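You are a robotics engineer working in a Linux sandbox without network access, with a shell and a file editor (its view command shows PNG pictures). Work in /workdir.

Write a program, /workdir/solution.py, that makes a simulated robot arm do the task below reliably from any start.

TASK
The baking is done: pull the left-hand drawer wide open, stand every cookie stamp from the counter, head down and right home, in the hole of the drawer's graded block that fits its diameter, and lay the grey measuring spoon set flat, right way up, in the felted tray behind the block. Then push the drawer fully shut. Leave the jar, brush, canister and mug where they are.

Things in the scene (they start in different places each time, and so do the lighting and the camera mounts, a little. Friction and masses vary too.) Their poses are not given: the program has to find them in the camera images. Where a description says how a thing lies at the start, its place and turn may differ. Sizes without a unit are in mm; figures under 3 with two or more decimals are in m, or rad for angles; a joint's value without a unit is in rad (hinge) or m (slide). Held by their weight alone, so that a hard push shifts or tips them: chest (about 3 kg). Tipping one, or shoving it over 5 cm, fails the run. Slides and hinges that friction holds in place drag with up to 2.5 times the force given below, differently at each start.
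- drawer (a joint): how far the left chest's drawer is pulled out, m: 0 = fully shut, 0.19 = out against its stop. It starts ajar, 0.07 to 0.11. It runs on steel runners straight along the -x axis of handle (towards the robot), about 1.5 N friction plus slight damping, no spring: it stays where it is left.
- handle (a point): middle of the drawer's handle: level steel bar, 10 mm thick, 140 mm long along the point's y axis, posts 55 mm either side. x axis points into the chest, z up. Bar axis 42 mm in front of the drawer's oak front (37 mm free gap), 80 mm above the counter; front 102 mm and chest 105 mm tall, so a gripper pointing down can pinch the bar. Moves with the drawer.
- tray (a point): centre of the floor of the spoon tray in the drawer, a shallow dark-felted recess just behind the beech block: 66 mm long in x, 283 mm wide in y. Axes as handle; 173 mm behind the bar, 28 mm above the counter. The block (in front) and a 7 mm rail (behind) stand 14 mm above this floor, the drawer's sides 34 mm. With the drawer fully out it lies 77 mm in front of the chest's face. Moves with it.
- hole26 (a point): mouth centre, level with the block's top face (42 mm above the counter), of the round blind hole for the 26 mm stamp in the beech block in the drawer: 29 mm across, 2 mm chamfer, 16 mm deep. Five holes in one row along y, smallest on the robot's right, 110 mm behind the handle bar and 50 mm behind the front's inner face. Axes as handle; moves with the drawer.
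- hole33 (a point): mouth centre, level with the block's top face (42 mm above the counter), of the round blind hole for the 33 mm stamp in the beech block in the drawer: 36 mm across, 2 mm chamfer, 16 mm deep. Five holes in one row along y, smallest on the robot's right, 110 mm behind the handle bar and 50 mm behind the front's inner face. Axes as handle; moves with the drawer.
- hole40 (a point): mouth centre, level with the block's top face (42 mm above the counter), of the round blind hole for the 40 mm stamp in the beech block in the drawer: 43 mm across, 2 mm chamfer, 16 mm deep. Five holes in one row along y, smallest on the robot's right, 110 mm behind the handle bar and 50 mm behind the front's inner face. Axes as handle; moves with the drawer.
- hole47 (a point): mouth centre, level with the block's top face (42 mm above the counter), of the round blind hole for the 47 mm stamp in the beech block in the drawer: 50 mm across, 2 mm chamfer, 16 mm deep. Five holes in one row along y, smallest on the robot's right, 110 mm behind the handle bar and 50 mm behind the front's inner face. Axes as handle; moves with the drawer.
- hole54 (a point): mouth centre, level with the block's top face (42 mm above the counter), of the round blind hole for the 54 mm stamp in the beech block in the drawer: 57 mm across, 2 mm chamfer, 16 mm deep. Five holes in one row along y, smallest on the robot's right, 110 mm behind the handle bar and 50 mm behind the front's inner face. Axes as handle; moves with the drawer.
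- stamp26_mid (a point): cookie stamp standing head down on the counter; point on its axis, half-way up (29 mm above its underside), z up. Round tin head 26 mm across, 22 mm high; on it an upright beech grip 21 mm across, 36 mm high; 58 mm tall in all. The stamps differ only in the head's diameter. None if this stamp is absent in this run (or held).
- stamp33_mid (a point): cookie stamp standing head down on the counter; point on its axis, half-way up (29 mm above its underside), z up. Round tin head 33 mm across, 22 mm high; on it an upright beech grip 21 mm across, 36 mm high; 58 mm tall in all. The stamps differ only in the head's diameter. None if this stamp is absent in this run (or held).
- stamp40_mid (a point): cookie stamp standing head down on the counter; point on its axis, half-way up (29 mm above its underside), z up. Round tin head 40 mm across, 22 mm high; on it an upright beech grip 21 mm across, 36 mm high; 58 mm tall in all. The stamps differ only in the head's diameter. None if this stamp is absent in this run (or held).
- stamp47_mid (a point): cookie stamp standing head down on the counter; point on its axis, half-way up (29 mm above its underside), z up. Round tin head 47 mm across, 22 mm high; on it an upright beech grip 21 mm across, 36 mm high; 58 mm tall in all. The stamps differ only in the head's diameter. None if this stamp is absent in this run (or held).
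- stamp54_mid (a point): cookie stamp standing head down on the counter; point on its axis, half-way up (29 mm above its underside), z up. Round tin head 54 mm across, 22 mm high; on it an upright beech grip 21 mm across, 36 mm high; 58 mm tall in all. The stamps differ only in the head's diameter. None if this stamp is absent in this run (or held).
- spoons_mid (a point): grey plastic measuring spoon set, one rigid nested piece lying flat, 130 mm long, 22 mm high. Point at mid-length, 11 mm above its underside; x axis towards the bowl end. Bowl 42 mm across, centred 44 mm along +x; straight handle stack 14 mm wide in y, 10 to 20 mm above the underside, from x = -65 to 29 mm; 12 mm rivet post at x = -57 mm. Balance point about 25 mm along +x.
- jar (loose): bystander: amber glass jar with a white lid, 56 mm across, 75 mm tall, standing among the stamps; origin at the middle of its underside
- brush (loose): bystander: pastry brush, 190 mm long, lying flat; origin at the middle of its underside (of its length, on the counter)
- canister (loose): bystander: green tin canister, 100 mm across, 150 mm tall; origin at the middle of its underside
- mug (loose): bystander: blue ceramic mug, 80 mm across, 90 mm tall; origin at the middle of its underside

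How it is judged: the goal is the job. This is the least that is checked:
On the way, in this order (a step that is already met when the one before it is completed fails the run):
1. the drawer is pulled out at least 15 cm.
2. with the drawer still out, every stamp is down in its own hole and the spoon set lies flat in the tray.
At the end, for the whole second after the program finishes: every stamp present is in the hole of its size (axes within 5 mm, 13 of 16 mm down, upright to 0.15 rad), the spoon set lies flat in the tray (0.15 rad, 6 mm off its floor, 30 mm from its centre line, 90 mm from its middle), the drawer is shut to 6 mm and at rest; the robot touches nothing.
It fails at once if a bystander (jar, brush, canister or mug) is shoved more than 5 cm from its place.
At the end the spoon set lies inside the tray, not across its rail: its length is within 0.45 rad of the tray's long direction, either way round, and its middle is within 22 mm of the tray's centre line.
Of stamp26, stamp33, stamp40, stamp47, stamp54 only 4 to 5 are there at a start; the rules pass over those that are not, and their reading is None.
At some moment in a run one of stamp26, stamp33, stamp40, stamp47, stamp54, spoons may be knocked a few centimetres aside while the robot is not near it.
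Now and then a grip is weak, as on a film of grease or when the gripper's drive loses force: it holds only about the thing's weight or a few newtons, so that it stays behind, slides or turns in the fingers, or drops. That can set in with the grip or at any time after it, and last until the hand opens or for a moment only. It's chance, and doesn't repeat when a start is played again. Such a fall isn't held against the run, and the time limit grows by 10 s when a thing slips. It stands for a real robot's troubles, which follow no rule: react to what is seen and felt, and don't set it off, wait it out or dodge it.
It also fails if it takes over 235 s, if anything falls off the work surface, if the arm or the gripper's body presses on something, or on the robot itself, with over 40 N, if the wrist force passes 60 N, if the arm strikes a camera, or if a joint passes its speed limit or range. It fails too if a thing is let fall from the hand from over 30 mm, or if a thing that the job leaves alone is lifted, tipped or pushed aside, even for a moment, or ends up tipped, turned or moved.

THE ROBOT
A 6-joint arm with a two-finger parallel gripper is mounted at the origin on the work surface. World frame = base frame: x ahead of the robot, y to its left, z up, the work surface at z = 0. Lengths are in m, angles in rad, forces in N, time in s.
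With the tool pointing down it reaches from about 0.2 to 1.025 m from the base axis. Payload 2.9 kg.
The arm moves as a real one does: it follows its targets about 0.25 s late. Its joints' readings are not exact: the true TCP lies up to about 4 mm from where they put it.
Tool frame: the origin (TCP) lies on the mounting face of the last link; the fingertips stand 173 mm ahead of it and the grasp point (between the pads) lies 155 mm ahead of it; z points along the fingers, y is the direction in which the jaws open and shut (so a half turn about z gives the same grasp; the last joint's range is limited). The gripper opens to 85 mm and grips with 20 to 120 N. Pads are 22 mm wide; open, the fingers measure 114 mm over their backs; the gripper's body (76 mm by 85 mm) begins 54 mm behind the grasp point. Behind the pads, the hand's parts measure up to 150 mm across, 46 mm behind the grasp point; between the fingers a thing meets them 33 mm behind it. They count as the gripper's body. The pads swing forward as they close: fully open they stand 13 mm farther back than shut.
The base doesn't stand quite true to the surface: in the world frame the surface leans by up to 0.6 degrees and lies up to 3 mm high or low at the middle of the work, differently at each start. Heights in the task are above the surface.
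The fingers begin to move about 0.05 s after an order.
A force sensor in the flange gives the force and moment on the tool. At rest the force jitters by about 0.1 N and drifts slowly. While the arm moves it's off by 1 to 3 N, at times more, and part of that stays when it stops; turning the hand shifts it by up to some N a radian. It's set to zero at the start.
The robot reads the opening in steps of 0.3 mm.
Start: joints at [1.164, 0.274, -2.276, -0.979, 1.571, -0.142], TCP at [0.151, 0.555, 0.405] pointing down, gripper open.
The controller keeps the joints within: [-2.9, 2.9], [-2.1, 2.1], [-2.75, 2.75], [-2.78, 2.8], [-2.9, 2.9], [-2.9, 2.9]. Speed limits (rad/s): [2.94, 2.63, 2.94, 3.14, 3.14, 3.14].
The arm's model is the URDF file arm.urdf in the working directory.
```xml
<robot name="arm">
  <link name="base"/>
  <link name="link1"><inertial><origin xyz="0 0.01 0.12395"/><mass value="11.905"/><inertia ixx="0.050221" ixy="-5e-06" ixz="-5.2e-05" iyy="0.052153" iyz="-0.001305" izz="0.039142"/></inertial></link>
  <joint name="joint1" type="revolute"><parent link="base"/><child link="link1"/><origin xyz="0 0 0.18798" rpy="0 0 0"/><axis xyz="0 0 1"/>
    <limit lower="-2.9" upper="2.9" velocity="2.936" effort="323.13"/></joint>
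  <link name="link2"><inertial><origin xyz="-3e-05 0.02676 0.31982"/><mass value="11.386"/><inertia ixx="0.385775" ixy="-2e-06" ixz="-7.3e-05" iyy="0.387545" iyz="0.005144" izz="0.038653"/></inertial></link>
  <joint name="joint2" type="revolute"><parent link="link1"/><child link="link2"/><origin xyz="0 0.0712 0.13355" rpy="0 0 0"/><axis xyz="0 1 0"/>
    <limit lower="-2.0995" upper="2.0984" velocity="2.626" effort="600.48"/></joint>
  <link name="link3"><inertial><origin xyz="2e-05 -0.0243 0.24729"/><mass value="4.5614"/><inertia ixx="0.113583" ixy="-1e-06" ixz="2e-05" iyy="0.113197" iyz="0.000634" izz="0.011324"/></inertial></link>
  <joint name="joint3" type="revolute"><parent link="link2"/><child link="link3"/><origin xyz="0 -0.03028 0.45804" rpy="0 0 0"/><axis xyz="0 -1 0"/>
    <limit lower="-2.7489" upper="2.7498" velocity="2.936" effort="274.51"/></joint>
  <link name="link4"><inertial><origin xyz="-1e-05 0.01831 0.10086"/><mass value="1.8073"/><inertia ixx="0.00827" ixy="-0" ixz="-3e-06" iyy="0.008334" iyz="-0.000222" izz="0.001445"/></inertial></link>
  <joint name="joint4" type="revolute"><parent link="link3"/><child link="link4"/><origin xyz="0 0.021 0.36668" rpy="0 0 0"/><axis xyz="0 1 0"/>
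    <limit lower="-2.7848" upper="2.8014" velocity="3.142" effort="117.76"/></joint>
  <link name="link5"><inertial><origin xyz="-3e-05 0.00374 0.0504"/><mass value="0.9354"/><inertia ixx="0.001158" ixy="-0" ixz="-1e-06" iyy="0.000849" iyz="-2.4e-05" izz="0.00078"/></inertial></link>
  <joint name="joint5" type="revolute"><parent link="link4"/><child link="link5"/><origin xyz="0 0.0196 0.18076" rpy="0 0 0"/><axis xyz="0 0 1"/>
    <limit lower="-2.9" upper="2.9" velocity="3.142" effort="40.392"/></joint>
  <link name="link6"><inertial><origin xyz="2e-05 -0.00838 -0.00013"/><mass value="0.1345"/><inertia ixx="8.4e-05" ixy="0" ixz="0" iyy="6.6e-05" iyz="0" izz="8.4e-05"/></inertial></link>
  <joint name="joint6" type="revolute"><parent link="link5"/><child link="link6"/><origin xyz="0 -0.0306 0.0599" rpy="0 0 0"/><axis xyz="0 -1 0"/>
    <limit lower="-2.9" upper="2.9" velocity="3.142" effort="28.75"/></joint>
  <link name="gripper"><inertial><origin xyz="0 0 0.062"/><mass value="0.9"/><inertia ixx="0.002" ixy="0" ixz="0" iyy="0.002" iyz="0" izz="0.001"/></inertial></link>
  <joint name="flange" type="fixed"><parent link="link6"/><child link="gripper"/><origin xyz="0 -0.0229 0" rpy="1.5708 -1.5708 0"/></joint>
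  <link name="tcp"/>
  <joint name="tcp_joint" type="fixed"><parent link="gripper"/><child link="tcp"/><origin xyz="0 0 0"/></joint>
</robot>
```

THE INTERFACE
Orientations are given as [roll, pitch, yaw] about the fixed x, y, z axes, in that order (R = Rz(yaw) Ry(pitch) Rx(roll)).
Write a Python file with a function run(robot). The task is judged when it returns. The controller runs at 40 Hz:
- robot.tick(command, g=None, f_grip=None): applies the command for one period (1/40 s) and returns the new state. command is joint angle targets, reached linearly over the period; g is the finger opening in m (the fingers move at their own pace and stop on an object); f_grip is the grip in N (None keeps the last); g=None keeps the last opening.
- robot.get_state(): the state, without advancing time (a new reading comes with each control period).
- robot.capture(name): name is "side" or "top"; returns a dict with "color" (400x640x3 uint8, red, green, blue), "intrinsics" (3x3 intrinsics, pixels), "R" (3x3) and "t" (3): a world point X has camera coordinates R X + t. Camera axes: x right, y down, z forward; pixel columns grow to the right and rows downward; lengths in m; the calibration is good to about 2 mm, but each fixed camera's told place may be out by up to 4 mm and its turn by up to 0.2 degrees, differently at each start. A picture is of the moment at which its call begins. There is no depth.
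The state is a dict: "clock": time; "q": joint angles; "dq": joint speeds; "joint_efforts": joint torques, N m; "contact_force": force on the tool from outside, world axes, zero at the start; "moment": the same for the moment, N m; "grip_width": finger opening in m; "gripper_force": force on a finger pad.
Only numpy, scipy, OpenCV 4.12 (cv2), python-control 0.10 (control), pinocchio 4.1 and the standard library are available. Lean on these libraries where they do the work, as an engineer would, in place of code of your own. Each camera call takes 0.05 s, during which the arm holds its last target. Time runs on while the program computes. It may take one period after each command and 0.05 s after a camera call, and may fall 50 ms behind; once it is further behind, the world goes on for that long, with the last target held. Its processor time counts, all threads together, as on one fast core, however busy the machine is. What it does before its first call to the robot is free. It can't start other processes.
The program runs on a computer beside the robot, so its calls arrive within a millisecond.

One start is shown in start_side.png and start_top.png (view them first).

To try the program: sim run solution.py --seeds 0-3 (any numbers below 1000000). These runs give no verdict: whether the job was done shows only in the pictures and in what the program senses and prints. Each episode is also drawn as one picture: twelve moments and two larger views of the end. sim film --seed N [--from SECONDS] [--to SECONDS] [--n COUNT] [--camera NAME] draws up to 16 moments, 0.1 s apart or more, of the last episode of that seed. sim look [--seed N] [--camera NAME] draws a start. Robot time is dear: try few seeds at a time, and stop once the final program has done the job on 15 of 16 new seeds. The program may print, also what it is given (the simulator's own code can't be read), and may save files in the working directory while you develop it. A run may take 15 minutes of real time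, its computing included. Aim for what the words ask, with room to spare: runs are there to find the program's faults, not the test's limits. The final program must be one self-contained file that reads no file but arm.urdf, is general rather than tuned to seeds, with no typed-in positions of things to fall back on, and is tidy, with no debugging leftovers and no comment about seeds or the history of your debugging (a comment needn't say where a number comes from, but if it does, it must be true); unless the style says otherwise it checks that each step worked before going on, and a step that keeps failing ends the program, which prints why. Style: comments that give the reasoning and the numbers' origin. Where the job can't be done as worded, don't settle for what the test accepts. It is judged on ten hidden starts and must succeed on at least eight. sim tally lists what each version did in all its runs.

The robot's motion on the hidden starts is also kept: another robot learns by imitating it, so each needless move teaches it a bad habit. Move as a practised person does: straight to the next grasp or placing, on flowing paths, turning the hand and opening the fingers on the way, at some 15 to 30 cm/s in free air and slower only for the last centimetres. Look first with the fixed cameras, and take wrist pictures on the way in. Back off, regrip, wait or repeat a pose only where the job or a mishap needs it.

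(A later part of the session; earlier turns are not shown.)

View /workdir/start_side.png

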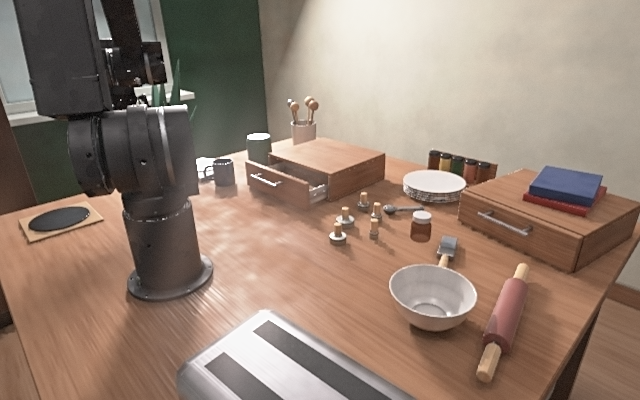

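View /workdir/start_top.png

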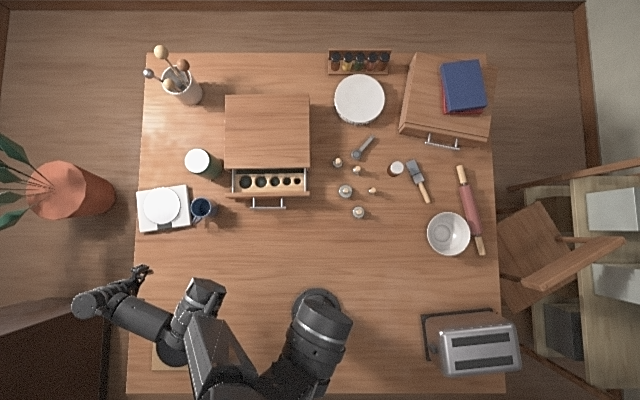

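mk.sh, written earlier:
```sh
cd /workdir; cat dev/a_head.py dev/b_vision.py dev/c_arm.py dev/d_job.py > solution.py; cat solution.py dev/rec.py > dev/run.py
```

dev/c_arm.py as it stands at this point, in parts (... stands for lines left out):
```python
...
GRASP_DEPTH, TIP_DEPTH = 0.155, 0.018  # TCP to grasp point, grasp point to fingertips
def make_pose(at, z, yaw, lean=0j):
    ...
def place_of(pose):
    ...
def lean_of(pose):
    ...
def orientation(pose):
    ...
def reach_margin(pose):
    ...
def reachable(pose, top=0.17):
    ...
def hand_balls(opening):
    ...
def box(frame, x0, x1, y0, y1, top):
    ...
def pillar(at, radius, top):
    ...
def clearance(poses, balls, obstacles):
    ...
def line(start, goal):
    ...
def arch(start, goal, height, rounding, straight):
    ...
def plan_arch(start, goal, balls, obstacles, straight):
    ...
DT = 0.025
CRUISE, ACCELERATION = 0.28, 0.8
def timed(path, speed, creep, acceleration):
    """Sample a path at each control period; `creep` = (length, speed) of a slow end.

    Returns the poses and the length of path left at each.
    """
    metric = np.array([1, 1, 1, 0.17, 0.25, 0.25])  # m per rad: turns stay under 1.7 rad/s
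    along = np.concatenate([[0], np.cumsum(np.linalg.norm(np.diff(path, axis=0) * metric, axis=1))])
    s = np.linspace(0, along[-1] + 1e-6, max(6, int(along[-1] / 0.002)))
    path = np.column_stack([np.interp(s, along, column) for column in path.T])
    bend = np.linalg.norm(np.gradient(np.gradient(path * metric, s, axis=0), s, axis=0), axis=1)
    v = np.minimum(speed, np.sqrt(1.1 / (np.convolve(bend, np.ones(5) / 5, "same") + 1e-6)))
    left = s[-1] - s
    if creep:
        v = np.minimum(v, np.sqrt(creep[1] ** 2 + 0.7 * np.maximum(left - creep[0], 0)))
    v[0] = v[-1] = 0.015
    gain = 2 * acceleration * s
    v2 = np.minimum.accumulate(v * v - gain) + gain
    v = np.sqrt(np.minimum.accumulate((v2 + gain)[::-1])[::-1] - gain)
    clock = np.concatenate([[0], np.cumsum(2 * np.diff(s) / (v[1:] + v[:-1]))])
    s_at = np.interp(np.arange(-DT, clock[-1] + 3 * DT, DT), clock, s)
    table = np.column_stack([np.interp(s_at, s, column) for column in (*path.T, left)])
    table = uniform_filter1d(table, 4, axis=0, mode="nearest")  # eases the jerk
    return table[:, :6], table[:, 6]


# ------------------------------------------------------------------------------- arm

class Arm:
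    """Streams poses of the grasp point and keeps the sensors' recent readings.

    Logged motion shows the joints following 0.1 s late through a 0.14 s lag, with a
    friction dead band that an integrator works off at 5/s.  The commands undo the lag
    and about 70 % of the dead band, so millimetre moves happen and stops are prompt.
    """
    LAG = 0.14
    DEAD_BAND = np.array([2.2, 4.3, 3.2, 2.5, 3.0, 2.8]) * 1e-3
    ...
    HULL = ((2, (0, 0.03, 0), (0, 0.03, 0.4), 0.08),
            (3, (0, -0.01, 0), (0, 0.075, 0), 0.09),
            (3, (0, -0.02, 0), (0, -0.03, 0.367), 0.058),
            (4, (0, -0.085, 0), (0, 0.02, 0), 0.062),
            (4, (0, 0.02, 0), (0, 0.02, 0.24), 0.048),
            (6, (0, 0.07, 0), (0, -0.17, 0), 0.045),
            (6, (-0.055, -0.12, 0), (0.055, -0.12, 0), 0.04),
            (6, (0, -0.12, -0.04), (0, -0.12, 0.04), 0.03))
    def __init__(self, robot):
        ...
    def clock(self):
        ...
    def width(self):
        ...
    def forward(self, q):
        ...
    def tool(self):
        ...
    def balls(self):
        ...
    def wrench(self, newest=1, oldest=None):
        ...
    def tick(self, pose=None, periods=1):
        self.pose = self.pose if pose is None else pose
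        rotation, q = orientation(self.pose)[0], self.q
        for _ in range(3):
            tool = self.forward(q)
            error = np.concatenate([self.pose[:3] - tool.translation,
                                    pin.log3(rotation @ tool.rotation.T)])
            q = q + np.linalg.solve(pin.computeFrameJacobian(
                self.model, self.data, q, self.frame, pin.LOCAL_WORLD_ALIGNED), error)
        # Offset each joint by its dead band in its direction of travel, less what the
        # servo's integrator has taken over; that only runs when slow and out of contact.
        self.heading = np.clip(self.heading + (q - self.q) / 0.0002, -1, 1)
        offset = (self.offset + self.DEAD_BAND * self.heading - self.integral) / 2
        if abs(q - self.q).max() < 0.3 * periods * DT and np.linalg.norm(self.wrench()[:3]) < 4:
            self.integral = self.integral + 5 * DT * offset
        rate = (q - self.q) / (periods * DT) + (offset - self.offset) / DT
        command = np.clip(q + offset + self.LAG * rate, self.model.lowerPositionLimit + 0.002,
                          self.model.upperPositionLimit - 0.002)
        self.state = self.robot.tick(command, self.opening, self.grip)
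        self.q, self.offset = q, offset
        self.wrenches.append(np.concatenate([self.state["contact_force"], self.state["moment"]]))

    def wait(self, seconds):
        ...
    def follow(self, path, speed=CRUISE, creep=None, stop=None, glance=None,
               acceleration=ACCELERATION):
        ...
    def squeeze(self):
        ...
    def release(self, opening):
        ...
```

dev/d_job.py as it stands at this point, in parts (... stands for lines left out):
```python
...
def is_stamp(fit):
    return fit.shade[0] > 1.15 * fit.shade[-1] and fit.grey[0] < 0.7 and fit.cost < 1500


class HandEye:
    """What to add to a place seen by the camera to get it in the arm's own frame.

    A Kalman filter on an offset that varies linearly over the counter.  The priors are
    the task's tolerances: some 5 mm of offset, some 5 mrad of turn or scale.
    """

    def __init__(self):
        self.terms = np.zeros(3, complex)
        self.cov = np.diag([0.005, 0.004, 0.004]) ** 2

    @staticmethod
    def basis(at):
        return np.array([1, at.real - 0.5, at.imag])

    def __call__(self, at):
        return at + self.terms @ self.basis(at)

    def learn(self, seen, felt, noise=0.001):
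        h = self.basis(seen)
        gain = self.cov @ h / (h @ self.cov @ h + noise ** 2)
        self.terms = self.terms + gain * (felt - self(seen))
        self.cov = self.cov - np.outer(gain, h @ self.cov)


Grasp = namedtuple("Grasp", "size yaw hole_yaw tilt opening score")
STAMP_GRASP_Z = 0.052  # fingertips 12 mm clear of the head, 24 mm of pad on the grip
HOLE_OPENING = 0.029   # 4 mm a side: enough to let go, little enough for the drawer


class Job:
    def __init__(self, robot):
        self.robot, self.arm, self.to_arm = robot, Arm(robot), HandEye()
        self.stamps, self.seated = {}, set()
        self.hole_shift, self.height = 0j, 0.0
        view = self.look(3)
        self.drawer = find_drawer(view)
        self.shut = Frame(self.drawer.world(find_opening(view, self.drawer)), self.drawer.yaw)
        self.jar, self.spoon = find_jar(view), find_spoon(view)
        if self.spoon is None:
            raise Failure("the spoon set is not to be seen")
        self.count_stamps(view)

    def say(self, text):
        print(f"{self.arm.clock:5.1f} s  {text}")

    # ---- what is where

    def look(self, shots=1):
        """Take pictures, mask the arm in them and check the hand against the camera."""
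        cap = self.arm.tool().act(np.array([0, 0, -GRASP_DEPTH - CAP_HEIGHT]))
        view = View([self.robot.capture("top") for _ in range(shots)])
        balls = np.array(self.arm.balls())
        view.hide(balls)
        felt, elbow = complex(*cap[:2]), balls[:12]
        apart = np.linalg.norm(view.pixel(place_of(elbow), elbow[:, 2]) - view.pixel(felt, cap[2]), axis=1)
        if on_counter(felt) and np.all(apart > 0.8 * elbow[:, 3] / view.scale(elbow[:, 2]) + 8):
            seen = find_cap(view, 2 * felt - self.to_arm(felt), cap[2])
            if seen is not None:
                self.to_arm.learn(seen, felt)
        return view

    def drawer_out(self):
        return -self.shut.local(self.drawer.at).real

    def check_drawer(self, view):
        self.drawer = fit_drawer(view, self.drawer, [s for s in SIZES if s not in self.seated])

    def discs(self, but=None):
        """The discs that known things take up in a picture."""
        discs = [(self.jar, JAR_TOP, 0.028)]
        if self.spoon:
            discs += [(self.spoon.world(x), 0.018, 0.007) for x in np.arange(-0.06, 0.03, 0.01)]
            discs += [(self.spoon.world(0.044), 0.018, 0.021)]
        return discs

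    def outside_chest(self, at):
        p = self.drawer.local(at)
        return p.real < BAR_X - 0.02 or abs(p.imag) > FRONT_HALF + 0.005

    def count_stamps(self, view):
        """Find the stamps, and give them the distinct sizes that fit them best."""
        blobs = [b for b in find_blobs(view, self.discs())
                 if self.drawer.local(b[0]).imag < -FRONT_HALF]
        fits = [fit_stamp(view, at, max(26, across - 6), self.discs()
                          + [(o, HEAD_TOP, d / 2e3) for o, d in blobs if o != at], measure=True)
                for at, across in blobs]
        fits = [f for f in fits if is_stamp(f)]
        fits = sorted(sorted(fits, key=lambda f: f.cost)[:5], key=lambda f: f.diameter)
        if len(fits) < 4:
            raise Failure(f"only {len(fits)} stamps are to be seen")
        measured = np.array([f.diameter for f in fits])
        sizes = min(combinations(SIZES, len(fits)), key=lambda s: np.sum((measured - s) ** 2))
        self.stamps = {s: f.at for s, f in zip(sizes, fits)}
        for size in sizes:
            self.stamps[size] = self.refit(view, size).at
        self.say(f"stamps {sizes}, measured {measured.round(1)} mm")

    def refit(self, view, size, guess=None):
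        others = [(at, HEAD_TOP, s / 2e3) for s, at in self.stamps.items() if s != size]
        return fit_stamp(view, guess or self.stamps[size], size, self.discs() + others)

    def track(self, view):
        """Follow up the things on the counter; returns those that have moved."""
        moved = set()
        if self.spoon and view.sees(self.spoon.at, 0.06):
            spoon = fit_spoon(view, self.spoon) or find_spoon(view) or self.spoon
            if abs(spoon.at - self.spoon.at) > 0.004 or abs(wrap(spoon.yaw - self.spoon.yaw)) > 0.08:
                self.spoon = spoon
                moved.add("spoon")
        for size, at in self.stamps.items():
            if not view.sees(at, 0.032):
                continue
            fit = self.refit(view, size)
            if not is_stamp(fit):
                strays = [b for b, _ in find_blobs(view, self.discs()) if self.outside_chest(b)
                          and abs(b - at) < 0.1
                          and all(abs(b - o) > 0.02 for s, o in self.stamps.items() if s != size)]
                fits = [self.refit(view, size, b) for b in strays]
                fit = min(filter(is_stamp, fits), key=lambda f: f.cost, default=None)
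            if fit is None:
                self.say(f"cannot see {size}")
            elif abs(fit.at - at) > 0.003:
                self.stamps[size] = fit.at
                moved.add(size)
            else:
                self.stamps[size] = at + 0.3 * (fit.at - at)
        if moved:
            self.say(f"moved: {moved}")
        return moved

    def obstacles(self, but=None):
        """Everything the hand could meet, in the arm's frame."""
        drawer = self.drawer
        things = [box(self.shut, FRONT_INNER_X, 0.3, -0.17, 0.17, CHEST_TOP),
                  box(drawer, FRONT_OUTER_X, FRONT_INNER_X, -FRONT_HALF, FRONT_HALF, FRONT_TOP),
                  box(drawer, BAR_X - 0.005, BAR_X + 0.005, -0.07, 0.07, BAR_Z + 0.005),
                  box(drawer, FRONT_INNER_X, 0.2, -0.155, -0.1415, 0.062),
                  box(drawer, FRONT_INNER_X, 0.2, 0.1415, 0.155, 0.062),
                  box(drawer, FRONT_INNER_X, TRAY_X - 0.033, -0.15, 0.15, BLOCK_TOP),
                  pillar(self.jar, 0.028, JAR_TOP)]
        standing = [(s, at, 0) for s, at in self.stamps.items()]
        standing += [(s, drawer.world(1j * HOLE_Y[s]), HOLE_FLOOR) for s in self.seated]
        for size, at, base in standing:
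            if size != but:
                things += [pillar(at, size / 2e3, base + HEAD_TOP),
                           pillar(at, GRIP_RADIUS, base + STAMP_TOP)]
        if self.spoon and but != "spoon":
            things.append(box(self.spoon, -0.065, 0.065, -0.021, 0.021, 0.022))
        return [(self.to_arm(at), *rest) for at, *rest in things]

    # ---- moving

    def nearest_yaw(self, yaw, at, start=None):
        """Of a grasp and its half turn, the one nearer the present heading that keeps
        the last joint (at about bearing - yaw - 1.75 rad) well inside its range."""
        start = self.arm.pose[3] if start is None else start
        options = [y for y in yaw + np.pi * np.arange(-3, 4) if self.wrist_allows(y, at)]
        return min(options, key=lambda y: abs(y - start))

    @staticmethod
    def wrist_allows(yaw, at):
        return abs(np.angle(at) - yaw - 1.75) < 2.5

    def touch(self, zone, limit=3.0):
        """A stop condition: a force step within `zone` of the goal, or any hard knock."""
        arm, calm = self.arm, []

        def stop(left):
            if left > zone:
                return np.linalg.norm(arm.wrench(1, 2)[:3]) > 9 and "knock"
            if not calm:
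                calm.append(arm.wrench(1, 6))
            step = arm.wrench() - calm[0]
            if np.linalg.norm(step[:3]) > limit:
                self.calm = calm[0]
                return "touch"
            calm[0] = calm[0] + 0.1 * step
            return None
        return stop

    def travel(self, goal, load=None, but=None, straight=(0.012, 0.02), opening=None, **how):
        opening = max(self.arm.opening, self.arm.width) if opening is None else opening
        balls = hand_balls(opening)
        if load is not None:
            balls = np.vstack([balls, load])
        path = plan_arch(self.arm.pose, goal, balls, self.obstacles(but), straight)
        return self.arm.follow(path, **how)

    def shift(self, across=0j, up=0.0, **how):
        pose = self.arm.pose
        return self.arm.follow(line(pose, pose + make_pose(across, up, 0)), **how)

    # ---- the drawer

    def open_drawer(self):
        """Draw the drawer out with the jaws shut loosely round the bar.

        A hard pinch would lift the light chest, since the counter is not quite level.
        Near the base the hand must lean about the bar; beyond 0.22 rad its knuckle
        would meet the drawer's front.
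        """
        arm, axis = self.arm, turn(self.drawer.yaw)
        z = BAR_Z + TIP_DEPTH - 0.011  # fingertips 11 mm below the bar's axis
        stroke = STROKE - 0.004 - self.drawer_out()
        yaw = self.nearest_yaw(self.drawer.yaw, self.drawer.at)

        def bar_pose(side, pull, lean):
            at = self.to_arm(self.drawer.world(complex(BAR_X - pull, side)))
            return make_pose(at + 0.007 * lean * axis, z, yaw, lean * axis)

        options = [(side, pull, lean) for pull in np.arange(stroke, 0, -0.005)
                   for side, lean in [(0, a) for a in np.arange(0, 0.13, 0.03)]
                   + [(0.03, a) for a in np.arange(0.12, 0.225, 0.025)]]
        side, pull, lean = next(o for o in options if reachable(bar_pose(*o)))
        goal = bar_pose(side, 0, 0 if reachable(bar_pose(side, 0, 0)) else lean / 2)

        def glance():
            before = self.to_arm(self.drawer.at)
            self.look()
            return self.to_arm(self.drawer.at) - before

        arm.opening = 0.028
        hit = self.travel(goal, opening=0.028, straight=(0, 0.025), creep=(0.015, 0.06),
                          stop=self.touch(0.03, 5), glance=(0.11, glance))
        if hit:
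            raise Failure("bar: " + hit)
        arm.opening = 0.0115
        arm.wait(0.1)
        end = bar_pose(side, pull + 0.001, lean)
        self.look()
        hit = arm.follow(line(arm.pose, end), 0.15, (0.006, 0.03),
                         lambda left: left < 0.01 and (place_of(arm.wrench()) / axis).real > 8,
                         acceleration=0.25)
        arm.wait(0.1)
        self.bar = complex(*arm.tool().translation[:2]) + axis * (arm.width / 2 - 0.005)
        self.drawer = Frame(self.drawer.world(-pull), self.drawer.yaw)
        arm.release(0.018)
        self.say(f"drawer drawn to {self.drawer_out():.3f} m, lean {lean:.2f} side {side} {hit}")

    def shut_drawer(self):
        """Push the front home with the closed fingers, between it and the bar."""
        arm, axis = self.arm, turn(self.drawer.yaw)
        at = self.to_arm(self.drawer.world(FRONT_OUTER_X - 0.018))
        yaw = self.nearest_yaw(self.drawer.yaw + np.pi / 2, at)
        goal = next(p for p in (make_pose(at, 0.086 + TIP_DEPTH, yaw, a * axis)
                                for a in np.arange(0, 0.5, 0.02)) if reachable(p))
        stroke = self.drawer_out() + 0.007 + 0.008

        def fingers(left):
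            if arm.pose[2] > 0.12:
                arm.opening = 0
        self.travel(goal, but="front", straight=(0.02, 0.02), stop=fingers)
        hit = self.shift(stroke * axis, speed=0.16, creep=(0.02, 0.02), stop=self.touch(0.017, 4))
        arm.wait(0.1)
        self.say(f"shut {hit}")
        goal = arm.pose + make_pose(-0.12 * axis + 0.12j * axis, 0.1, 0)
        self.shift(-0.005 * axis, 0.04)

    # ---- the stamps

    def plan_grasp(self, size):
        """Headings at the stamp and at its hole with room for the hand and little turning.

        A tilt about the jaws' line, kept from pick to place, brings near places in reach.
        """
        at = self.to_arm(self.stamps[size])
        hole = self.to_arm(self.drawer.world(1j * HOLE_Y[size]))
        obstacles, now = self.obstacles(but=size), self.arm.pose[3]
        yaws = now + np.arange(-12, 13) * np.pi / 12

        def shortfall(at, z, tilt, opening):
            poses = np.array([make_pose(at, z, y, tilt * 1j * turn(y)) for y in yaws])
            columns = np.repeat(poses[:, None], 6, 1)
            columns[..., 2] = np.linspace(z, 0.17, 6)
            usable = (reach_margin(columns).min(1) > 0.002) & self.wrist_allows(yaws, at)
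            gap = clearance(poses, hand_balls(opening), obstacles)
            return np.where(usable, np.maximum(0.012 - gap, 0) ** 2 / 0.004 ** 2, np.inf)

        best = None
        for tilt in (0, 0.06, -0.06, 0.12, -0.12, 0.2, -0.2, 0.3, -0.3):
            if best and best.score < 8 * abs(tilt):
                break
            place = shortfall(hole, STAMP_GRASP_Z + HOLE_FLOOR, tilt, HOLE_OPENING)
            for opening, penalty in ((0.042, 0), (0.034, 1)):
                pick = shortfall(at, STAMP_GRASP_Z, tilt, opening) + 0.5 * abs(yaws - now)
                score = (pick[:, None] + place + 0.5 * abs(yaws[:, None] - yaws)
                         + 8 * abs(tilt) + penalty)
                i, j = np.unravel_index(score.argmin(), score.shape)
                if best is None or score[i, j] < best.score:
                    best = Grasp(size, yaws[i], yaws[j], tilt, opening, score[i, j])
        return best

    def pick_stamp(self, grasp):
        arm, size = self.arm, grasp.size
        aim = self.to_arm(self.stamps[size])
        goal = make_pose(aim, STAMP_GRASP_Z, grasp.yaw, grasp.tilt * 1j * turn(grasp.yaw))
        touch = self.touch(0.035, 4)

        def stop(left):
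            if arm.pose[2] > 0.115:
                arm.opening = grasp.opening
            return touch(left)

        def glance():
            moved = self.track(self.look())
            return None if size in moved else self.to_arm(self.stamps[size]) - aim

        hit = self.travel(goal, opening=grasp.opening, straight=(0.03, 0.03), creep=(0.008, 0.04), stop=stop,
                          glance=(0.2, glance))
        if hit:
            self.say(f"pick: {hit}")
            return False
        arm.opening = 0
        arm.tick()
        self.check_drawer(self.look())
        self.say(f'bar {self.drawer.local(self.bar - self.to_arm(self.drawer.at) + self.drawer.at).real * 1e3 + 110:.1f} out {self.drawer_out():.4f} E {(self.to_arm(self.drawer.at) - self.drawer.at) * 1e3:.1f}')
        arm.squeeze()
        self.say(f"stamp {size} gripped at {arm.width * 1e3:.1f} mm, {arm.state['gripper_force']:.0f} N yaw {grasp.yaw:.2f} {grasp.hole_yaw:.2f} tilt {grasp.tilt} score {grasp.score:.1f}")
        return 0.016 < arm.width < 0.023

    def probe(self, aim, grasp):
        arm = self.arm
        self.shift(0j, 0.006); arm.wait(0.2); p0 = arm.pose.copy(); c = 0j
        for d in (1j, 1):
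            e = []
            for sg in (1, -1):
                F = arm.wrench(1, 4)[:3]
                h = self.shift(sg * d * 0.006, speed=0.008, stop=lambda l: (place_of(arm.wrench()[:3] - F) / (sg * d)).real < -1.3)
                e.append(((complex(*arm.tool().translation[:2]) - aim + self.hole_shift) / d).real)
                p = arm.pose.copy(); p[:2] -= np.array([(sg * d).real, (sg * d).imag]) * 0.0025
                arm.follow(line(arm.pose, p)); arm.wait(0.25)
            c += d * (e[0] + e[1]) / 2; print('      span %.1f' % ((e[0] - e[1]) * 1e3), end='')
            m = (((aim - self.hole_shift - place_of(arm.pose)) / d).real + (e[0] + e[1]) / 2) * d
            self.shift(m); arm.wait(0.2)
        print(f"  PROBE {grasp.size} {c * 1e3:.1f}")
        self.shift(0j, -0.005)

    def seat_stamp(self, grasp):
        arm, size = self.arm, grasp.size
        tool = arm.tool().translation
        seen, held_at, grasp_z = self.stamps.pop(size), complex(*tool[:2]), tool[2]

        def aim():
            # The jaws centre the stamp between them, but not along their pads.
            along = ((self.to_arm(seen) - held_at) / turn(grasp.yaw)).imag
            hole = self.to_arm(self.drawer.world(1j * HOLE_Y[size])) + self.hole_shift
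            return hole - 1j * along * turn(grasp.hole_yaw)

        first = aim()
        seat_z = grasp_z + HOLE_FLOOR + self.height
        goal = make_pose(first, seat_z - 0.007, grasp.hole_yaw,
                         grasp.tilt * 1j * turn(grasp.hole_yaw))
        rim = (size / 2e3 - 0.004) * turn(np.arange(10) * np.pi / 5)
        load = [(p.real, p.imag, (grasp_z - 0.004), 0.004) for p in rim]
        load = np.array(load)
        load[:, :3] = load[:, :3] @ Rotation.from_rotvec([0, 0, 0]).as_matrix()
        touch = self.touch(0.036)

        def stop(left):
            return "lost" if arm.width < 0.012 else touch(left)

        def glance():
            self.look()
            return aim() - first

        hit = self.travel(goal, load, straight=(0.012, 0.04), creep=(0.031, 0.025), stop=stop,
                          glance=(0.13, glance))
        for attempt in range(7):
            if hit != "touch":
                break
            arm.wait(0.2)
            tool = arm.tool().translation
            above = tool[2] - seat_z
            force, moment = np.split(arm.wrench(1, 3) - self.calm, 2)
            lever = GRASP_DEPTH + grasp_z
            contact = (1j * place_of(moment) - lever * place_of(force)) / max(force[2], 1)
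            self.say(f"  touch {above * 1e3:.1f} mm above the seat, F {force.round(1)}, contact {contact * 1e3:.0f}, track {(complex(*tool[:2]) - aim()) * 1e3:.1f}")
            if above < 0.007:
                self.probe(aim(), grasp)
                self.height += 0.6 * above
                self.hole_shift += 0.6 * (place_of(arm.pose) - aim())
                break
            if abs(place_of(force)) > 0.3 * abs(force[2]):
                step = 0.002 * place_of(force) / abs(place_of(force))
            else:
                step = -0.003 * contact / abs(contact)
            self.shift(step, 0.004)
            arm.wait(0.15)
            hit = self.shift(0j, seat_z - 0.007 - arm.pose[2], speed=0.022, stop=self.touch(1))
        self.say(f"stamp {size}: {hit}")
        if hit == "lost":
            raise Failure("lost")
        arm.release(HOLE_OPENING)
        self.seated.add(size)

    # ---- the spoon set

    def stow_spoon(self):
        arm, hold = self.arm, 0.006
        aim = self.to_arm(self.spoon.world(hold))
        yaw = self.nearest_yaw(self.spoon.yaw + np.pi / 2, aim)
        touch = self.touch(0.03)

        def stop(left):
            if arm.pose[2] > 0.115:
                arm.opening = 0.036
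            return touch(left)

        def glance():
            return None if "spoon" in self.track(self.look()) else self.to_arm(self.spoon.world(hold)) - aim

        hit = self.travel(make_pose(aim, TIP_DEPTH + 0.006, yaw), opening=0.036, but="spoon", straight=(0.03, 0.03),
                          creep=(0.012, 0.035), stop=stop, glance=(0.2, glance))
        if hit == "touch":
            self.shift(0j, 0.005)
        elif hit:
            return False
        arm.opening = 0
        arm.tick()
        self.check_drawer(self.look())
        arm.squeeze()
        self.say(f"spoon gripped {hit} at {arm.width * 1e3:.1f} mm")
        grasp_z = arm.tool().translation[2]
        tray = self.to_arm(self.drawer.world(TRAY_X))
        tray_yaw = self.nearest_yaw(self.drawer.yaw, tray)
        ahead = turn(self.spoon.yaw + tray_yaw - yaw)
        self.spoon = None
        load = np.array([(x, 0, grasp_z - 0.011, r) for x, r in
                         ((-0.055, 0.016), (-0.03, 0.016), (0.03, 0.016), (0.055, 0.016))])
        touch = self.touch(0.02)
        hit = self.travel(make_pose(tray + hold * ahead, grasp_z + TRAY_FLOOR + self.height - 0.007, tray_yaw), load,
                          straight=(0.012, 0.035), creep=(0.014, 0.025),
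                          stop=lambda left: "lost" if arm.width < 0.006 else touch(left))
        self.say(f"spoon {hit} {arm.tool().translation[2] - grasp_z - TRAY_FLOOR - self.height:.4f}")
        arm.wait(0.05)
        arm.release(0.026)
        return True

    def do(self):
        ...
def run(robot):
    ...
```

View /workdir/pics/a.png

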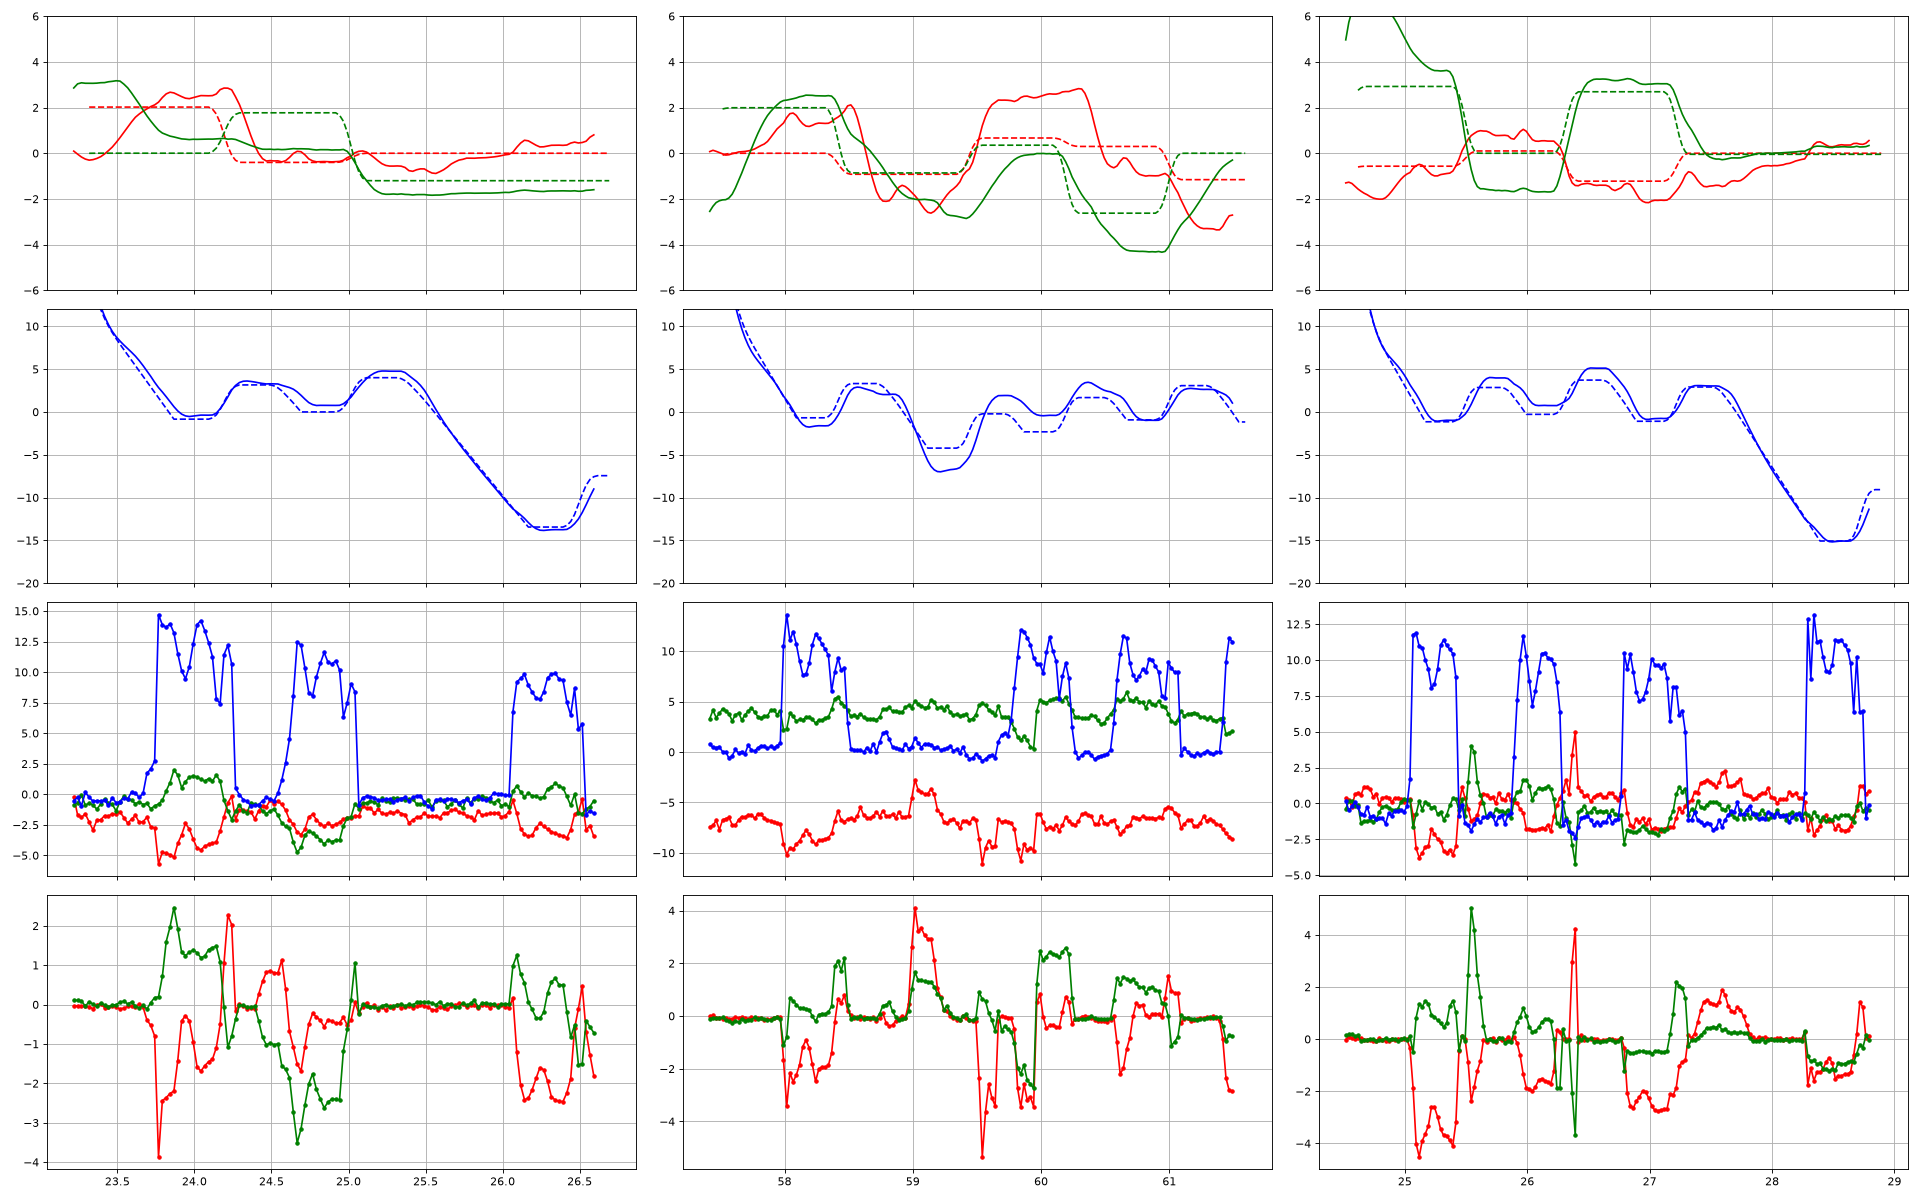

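```bash
cd /workdir; python3 - <<'E'
s=open('dev/c_arm.py').read()
s=s.replace('''        if abs(q - self.q).max() < 0.3 * periods * DT and np.linalg.norm(self.wrench()[:3]) < 4:
''','''        if self.wrench()[2] < 4 and abs(sideways(self.wrench())) < 2:
''').replace("that only runs when slow and out of contact.","that only runs out of contact.")
s=s.replace('''class Arm:''','''def sideways(wrench, lever=0.2):
    """The level force on the hand, from the moment it makes `lever` below the sensor.

    The moments are good to 0.05 N this way, while the forces wander by newtons.
    """
    return complex(-wrench[4], wrench[3]) / lever


class Arm:''')
s=s.replace("np.array([2.2, 4.3","np.array([2.6, 4.3")
open('dev/c_arm.py','w').write(s)
s=open('dev/d_job.py').read()
a=s.index("        def stop(left):\n            if left > zone"); b=s.index("    def travel(")
s=s[:a]+'''        def stop(left):
            if left > zone:
                wrench = arm.wrench(1, 2)
                return max(abs(wrench[2]), abs(sideways(wrench))) > 9 and "knock"
            if not calm:
                calm.append(arm.wrench(1, 6))
            step = arm.wrench() - calm[0]
            calm[0] = calm[0] + 0.1 * step
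            return max(step[2], abs(sideways(step))) > limit and "touch"
        return stop

'''+s[b:]
s=s.replace("(place_of(arm.wrench()) / axis).real > 8","abs(sideways(arm.wrench())) > 8")
a=s.index("        seat_z = grasp_z + HOLE_FLOOR + self.height"); b=s.index("    # ---- the spoon set")
s=s[:a]+'''        rise, doubt = self.slope.rise(first - held_at)
        seat_z = grasp_z + HOLE_FLOOR + rise
        slow = BLOCK_TOP - HOLE_FLOOR + 0.007 + doubt
        goal = make_pose(first, seat_z, grasp.hole_yaw, grasp.tilt * 1j * turn(grasp.hole_yaw))
        rim = (size / 2e3 - 0.004) * turn(np.arange(10) * np.pi / 5)
        load = np.array([(p.real, p.imag, (grasp_z - 0.004), 0.004) for p in rim])
        knock = self.touch(0)

        def stop(left):
            return "lost" if arm.width < 0.012 else "there" if left < slow else knock(left)

        def glance():
            self.look()
            return aim() - first

        hit = self.travel(goal, load, straight=(0.012, 0.035), creep=(slow, INSERT_SPEED), stop=stop,
                          glance=(0.13, glance))
        if hit != "there":
            raise Failure(hit)
        z = self.press_home(seat_z, doubt, GRASP_DEPTH + grasp_z)
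        off = complex(*arm.tool().translation[:2]) - aim()
        self.say(f"stamp {size}: {z and (z - seat_z) * 1e3} off {off * 1e3:.1f} shift {self.hole_shift * 1e3:.1f}")
        if z:
            self.slope.learn(first - held_at, z - grasp_z - HOLE_FLOOR)
            self.hole_shift += 0.6 * off
            self.trials(z, grasp, GRASP_DEPTH + grasp_z)
        arm.release(HOLE_OPENING)
        self.seated.add(size)

    def trials(self, *a):
        pass

    def press_home(self, seat_z, doubt, lever):
        """Lower the held stamp, giving way sideways; the hand's height once it is seated.

        On the chamfer the hole pushes the stamp towards its centre.  If it stands on the
        flat instead, it is lifted and tried where the hole most likely is.
        """
        arm = self.arm
        spots = place_of(arm.pose) + grid(-0.012, 0.0121, -0.012, 0.0121, 0.0005)
        belief = (1 + (abs(spots - place_of(arm.pose)) / 0.004) ** 2) ** -2.5
        calm, first_touch, inside = arm.wrench(1, 6), None, False
        for _ in range(6):
            pressing = []
            while len(pressing) < 18:
                x, y, z = arm.tool().translation
                wrench = arm.wrench() - calm
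                side = sideways(wrench, lever)
                if arm.width < 0.012 or z < seat_z - 0.008 - 2 * doubt:
                    return None
                if wrench[2] > 1.5 or abs(side) > 0.4:
                    first_touch = first_touch or z
                else:
                    calm = calm + 0.1 * wrench
                if wrench[2] > 3:
                    if inside or z < seat_z + 0.005 or z < first_touch - 0.009:
                        return z
                    pressing.append((complex(x, y), wrench))
                give = side * min(0.004 * max(0, abs(side) - 0.2), 0.009) / (abs(side) + 1e-9)
                sink = INSERT_SPEED * (wrench[2] <= 3)
                arm.tick(arm.pose + DT * make_pose(give, -sink, 0))
            # Force and moment together tell which side of the head stands on the wood.
            here, wrench = pressing[-1][0], np.mean([w for _, w in pressing[4:]], 0)
            towards = sideways(wrench, lever) - place_of(wrench)
            belief *= np.exp(np.cos(np.angle((spots - here) / towards)) * min(1.3, 2 * abs(towards)))
            belief *= 1 - 0.9 * np.max([np.exp(-(abs(spots - p) / 0.0022) ** 4) for p, _ in pressing], 0)
            target = spots.flat[np.argmax(blur(belief, 3))]
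            self.say(f"  blocked {(z - seat_z) * 1e3:.1f} first {(first_touch - seat_z) * 1e3:.1f} at {(here - spots[24, 24]) * 1e3:.1f} towards {towards:.1f} next {(target - spots[24, 24]) * 1e3:.1f}")
            self.shift(0j, z + 0.006 - arm.pose[2])
            # A wall beside a stamp that is lifted off means that it was in the hole after all.
            self.shift(target - place_of(arm.pose), speed=0.02)
            for _ in range(6):
                arm.tick()
                inside = inside or abs(sideways(arm.wrench() - calm, lever)) > 1.5
        return None

'''+s[b:]
a=s.index("    def probe("); b=s.index("    def seat_stamp(")
probe=s[a:b]; s=s[:a]+s[b:]
s=s.replace("self.hole_shift, self.height = 0j, 0.0","self.hole_shift, self.slope = 0j, Slope()").replace(" + self.height - 0.007"," + rise - 0.008").replace(" - self.height:.4f"," - rise:.4f")
s=s.replace("        self.spoon = None\n","        self.spoon = None\n        rise, _ = self.slope.rise(tray - aim)\n")
s=s.replace("Grasp = namedtuple",'''class Slope:
    """The counter's lean in the arm's frame: up to 0.6 degrees, learnt from each seating."""

    def __init__(self):
        self.gradient, self.cov = np.zeros(2), 0.008 ** 2 * np.eye(2)

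    def rise(self, step):
        """How much higher the counter lies a step away, and the doubt in that."""
        h = np.array([step.real, step.imag])
        return self.gradient @ h, np.sqrt(h @ self.cov @ h + 0.001 ** 2)

    def learn(self, step, rise):
        h = np.array([step.real, step.imag])
        expected, doubt = self.rise(step)
        if abs(rise - expected) < 3 * doubt:  # more means that the stamp slid in the fingers
            gain = self.cov @ h / doubt ** 2
            self.gradient = self.gradient + gain * (rise - expected)
            self.cov = self.cov - np.outer(gain, h @ self.cov)


INSERT_SPEED = 0.024
Grasp = namedtuple''')
s=s.replace("self.shift(stroke * axis, speed=0.16,","self.shift(stroke * axis, speed=0.16, acceleration=0.25,")
open('dev/d_job.py','w').write(s)
E
cat > dev/trial.py <<'E'

def _probe(self):
    arm=self.arm
    self.shift(0j,0.008); arm.wait(0.2); c=0j
    for d in (1j,1):
        e=[]
        for sg in (1,-1):
            self.shift(sg*d*0.006,speed=0.007,stop=lambda l:(sideways(arm.wrench())/(sg*d)).real<-.5)
            e.append((complex(*arm.tool().translation[:2])/d).real); self.shift(-sg*d*.0022); arm.wait(0.2)
        c+=d*(e[0]+e[1])/2; print('   span %.1f'%((e[0]-e[1])*1e3),end='')
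        self.shift(((e[0]+e[1])/2-(place_of(arm.pose)/d).real)*d); arm.wait(0.15)
    return c
def _trials(self,z,grasp,lever):
    if grasp.size not in (54,26): return
    arm=self.arm; c=_probe(self); print(' centre',np.round((c-self.to_arm(self.drawer.world(1j*HOLE_Y[grasp.size])))*1e3,1))
    for off in (2.7j,-2.7j,2.7,-2.7,4.5j,-3.2-3.2j,5):
        self.shift(0j,z+.03-arm.pose[2]); self.shift(c+off*1e-3-place_of(arm.pose)); self.shift(0j,-.004,speed=.024); arm.wait(.3)
        t=arm.clock; p=complex(*arm.tool().translation[:2]); r=self.press_home(z,.001,lever); e=complex(*arm.tool().translation[:2])
        self.say(f'TRIAL {grasp.size} off {(p-c)*1e3:.1f} -> {r and round((r-z)*1e3,1)} in {arm.clock-t:.2f}s end {(e-c)*1e3:.1f}')
        if r and off.real: c=complex(.5*(c.real+e.real),c.imag)
Job.trials=_trials
E
sh dev/mk.sh; cat dev/run.py dev/trial.py > dev/run2.py; sim run dev/run2.py --seeds 3
```

```text
seed 3: ran (69.09 s, 0.22 s of it while the program computed)
  peaks (forces smoothed over 0.04 s; joint_speed as a share of its limit): {'wrist_N': 19.36, 'joint_speed': 0.51}
  printed:
      0.0 s  stamps (26, 40, 47, 54), measured [23.  40.9 47.  55.2] mm
      4.8 s  drawer drawn to 0.186 m, lean 0.00 side 0 False
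      7.6 s  bar -1.7 out 0.1846 E -1.2+1.3j
      7.8 s  stamp 54 gripped at 19.2 mm, 39 N yaw 0.27 0.80 tilt -0.06 score 0.9
     11.6 s    blocked 16.8 first 18.0 at 1.0+1.1j towards 0.8+1.1j next 2.0+3.5j
     13.1 s    blocked 16.2 first 18.0 at 2.0+4.4j towards 0.7+0.8j next 4.5+5.5j
     14.6 s    blocked 15.7 first 18.0 at 5.2+6.2j towards 0.2+1.0j next 4.5+9.0j
     16.1 s    blocked 15.8 first 18.0 at 4.9+9.7j towards 0.3+1.1j next 7.0+12.0j
     17.6 s    blocked 15.6 first 18.0 at 7.0+12.7j towards 0.6+1.0j next 12.0+12.0j
     19.2 s    blocked 16.0 first 18.0 at 12.2+12.0j towards 0.3+0.9j next 9.5+12.0j
     19.8 s  stamp 54: None off 8.7+10.6j shift 0.0+0.0j
     24.1 s  bar -1.9 out 0.1837 E -1.9+1.5j
     24.3 s  stamp 47 gripped at 19.2 mm, 39 N yaw -0.77 -0.77 tilt 0 score 0.9
     28.8 s  stamp 47: 3.1214712752138665 off 0.1+0.1j shift 0.0+0.0j
     28.9 s  moved: {'spoon'}
     30.0 s  moved: {'spoon'}
     31.3 s  bar -0.1 out 0.1855 E -1.9+1.5j
     31.5 s  stamp 40 gripped at 19.5 mm, 39 N yaw -0.77 -0.77 tilt 0 score 0.1
     34.3 s    blocked 13.5 first 15.5 at 0.4-0.1j towards 0.5+0.5j next 1.5+2.5j
     35.8 s    blocked 12.9 first 15.5 at 1.5+2.3j towards 0.5+0.1j next 4.0+1.5j
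     37.3 s    blocked 11.4 first 15.5 at 4.0+1.4j towards 0.1-0.2j next 4.0-1.0j
     38.7 s    blocked 11.8 first 15.5 at 3.3-1.1j towards 0.5+0.1j next 7.0+1.5j
     40.2 s    blocked 12.5 first 15.5 at 7.1+1.7j towards 0.8+0.1j next 10.5+2.0j
     41.7 s    blocked 12.3 first 15.5 at 10.4+2.2j towards 0.5-0.1j next 12.0-1.0j
     42.4 s  stamp 40: None off 10.8-1.0j shift 0.0+0.0j
     45.3 s  bar -1.5 out 0.1840 E -2.1+1.5j
     45.5 s  stamp 26 gripped at 19.2 mm, 40 N yaw -0.77 0.54 tilt 0 score 2.4
     48.6 s    blocked 13.1 first 15.5 at 0.2+0.6j towards 0.3-0.3j next 1.5-1.5j
     50.1 s    blocked 12.9 first 15.5 at 1.4-1.8j towards 0.2+0.2j next 3.5+0.5j
     51.5 s    blocked 12.3 first 15.5 at 3.0+0.4j towards 0.3+0.1j next 4.0+2.5j
     52.9 s    blocked 12.6 first 15.5 at 3.7+2.7j towards 0.3+0.1j next 6.5+0.0j
     54.4 s    blocked 12.3 first 15.5 at 5.9-0.0j towards 0.0-0.0j next 7.0+3.5j
     55.9 s    blocked 12.2 first 15.5 at 6.9+3.4j towards 0.4-0.1j next 9.5+0.5j
     56.7 s  stamp 26: None off 9.5+0.9j shift 0.0+0.0j
     59.6 s  spoon gripped False at 12.6 mm
     62.3 s  spoon touch -0.0010
     67.3 s  shut touch
    rec 545472
seed 3 drawn, picture: /workdir/pics/film_30_3.png
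1 run
```

```bash
cd /workdir; python3 - <<'E'
s=open('dev/d_job.py').read()
a=s.index("            pressing = []\n"); b=s.index("            target = spots.flat")
s=s[:a]+'''            visited, towards = [], 0j
            while len(visited) < 22:
                x, y, z = arm.tool().translation
                wrench = arm.wrench() - calm
                side = sideways(wrench, lever)
                if arm.width < 0.012 or z < seat_z - 0.008 - 2 * doubt:
                    return None
                if wrench[2] > 1.5 or abs(side) > 0.4:
                    first_touch = first_touch or z
                else:
                    calm = calm + 0.1 * wrench
                if wrench[2] > 3:
                    if inside or z < seat_z + 0.005 or z < first_touch - 0.009:
                        return z
                    # What the level force does not explain of the moment tells which
                    # side of the head bears on the wood; the hole lies the other way.
                    visited.append(complex(x, y))
                    towards += place_of(wrench) - side
                    velocity = make_pose(0.011 * towards / max(abs(towards), 2), 0, 0)
                else:
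                    give = min(0.004 * max(0, abs(side) - 0.2), 0.008)
                    velocity = make_pose(give * turn(np.angle(side)), -INSERT_SPEED, 0)
                arm.tick(arm.pose + DT * velocity)
            here = visited[-1]
            belief *= np.exp(1.5 * np.cos(np.angle(spots - here) - np.angle(towards)))
            belief *= 1 - 0.9 * np.exp(-(abs(spots[..., None] - visited).min(2) / 0.0022) ** 4)
'''+s[b:]
open('dev/d_job.py','w').write(s)
E
sh dev/mk.sh; cat dev/run.py dev/trial.py > dev/run2.py; sim run dev/run2.py --seeds 3
```

```text
seed 3: ran (99.61 s, 0.31 s of it while the program computed)
  peaks (forces smoothed over 0.04 s; joint_speed as a share of its limit): {'wrist_N': 20.03, 'joint_speed': 0.51}
  printed:
      0.0 s  stamps (26, 40, 47, 54), measured [23.  40.9 47.  55.2] mm
      4.9 s  drawer drawn to 0.186 m, lean 0.00 side 0 False
      7.6 s  bar -1.7 out 0.1845 E -1.3+1.4j
      7.8 s  stamp 54 gripped at 19.2 mm, 40 N yaw 0.27 0.80 tilt -0.06 score 0.9
     12.3 s  stamp 54: 2.148631528179151 off -0.6-3.7j shift 0.0+0.0j
       span 2.9   span 3.3 centre (-1-3.2j)
     19.4 s  TRIAL 54 off -0.7+2.9j -> -0.1 in 1.52s end 0.0+0.5j
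     22.1 s  TRIAL 54 off -0.9-3.0j -> 0.1 in 1.38s end 1.4-1.2j
     24.6 s  TRIAL 54 off 2.1-0.1j -> -0.1 in 1.20s end 1.8-1.5j
     27.5 s  TRIAL 54 off -3.6-0.5j -> 0.1 in 1.67s end 0.8-2.6j
     29.9 s    blocked 14.7 first 15.9 at 0.5-4.2j towards -11.0-22.0j next -2.5-3.0j
     31.4 s    blocked 13.1 first 15.9 at -1.1-6.1j towards 1.5-32.9j next -1.0-9.0j
     33.2 s  TRIAL 54 off -0.7+4.9j -> -0.0 in 4.30s end -3.1-4.3j
     36.0 s  TRIAL 54 off -4.1-3.5j -> -0.1 in 1.57s end -1.3-5.8j
     38.4 s    blocked 11.8 first 16.0 at -5.9-2.7j towards -20.9-20.4j next 0.5-3.0j
     39.3 s  TRIAL 54 off 5.7+0.1j -> 16.2 in 1.98s end 4.5-3.5j
     39.5 s  moved: {'spoon'}
     43.6 s  bar -4.6 out 0.1810 E -1.7+1.5j
     43.9 s  stamp 47 gripped at 19.2 mm, 39 N yaw -0.77 -0.77 tilt 0 score 0.9
     48.3 s  stamp 47: 0.6317380447264515 off 0.1-0.1j shift -0.4-2.2j
     50.7 s  bar -3.3 out 0.1819 E -2.0+1.4j
     50.9 s  stamp 40 gripped at 19.5 mm, 40 N yaw -0.77 -0.77 tilt 0 score 0.1
     53.8 s    blocked 13.4 first 15.6 at -1.0-3.6j towards -18.1-13.2j next -3.5-1.5j
     55.6 s  stamp 40: -0.4938180329639025 off -1.0-3.6j shift -0.3-2.3j
     58.5 s  bar -2.5 out 0.1827 E -2.1+1.5j
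     58.7 s  stamp 26 gripped at 19.2 mm, 40 N yaw -0.77 0.54 tilt -0.06 score 2.4
     61.8 s    blocked 12.8 first 16.1 at 0.3-4.5j towards -0.7-3.3j next -2.0-6.0j
     63.3 s    blocked 12.1 first 16.1 at -2.0-8.5j towards -1.1-3.8j next -2.5-12.0j
     64.2 s  stamp 26: 15.592613925310708 off -3.3-11.3j shift -0.9-4.4j
       span 7.1   span 5.7 centre (-1-13.3j)
     72.5 s  TRIAL 26 off -0.0+2.7j -> 0.6 in 1.15s end -0.3+2.8j
     75.0 s  TRIAL 26 off -0.2-2.3j -> 0.6 in 1.15s end -0.3-2.8j
     77.4 s  TRIAL 26 off 2.7-0.2j -> 0.6 in 1.15s end 2.3+0.3j
     79.9 s  TRIAL 26 off -3.7+0.4j -> 0.2 in 1.17s end -2.8+0.1j
     82.4 s  TRIAL 26 off 0.2+4.2j -> 0.6 in 1.15s end -0.3+4.6j
     84.9 s  TRIAL 26 off -4.0-3.0j -> 0.2 in 1.18s end -3.2-3.2j
     87.4 s  TRIAL 26 off 4.7-0.2j -> 0.5 in 1.15s end 4.6+0.2j
     90.3 s  spoon gripped False at 12.6 mm
     93.0 s  spoon touch -0.0009
     97.8 s  shut touch
    rec 545472
seed 3 drawn, picture: /workdir/pics/film_31_3.png
1 run
```

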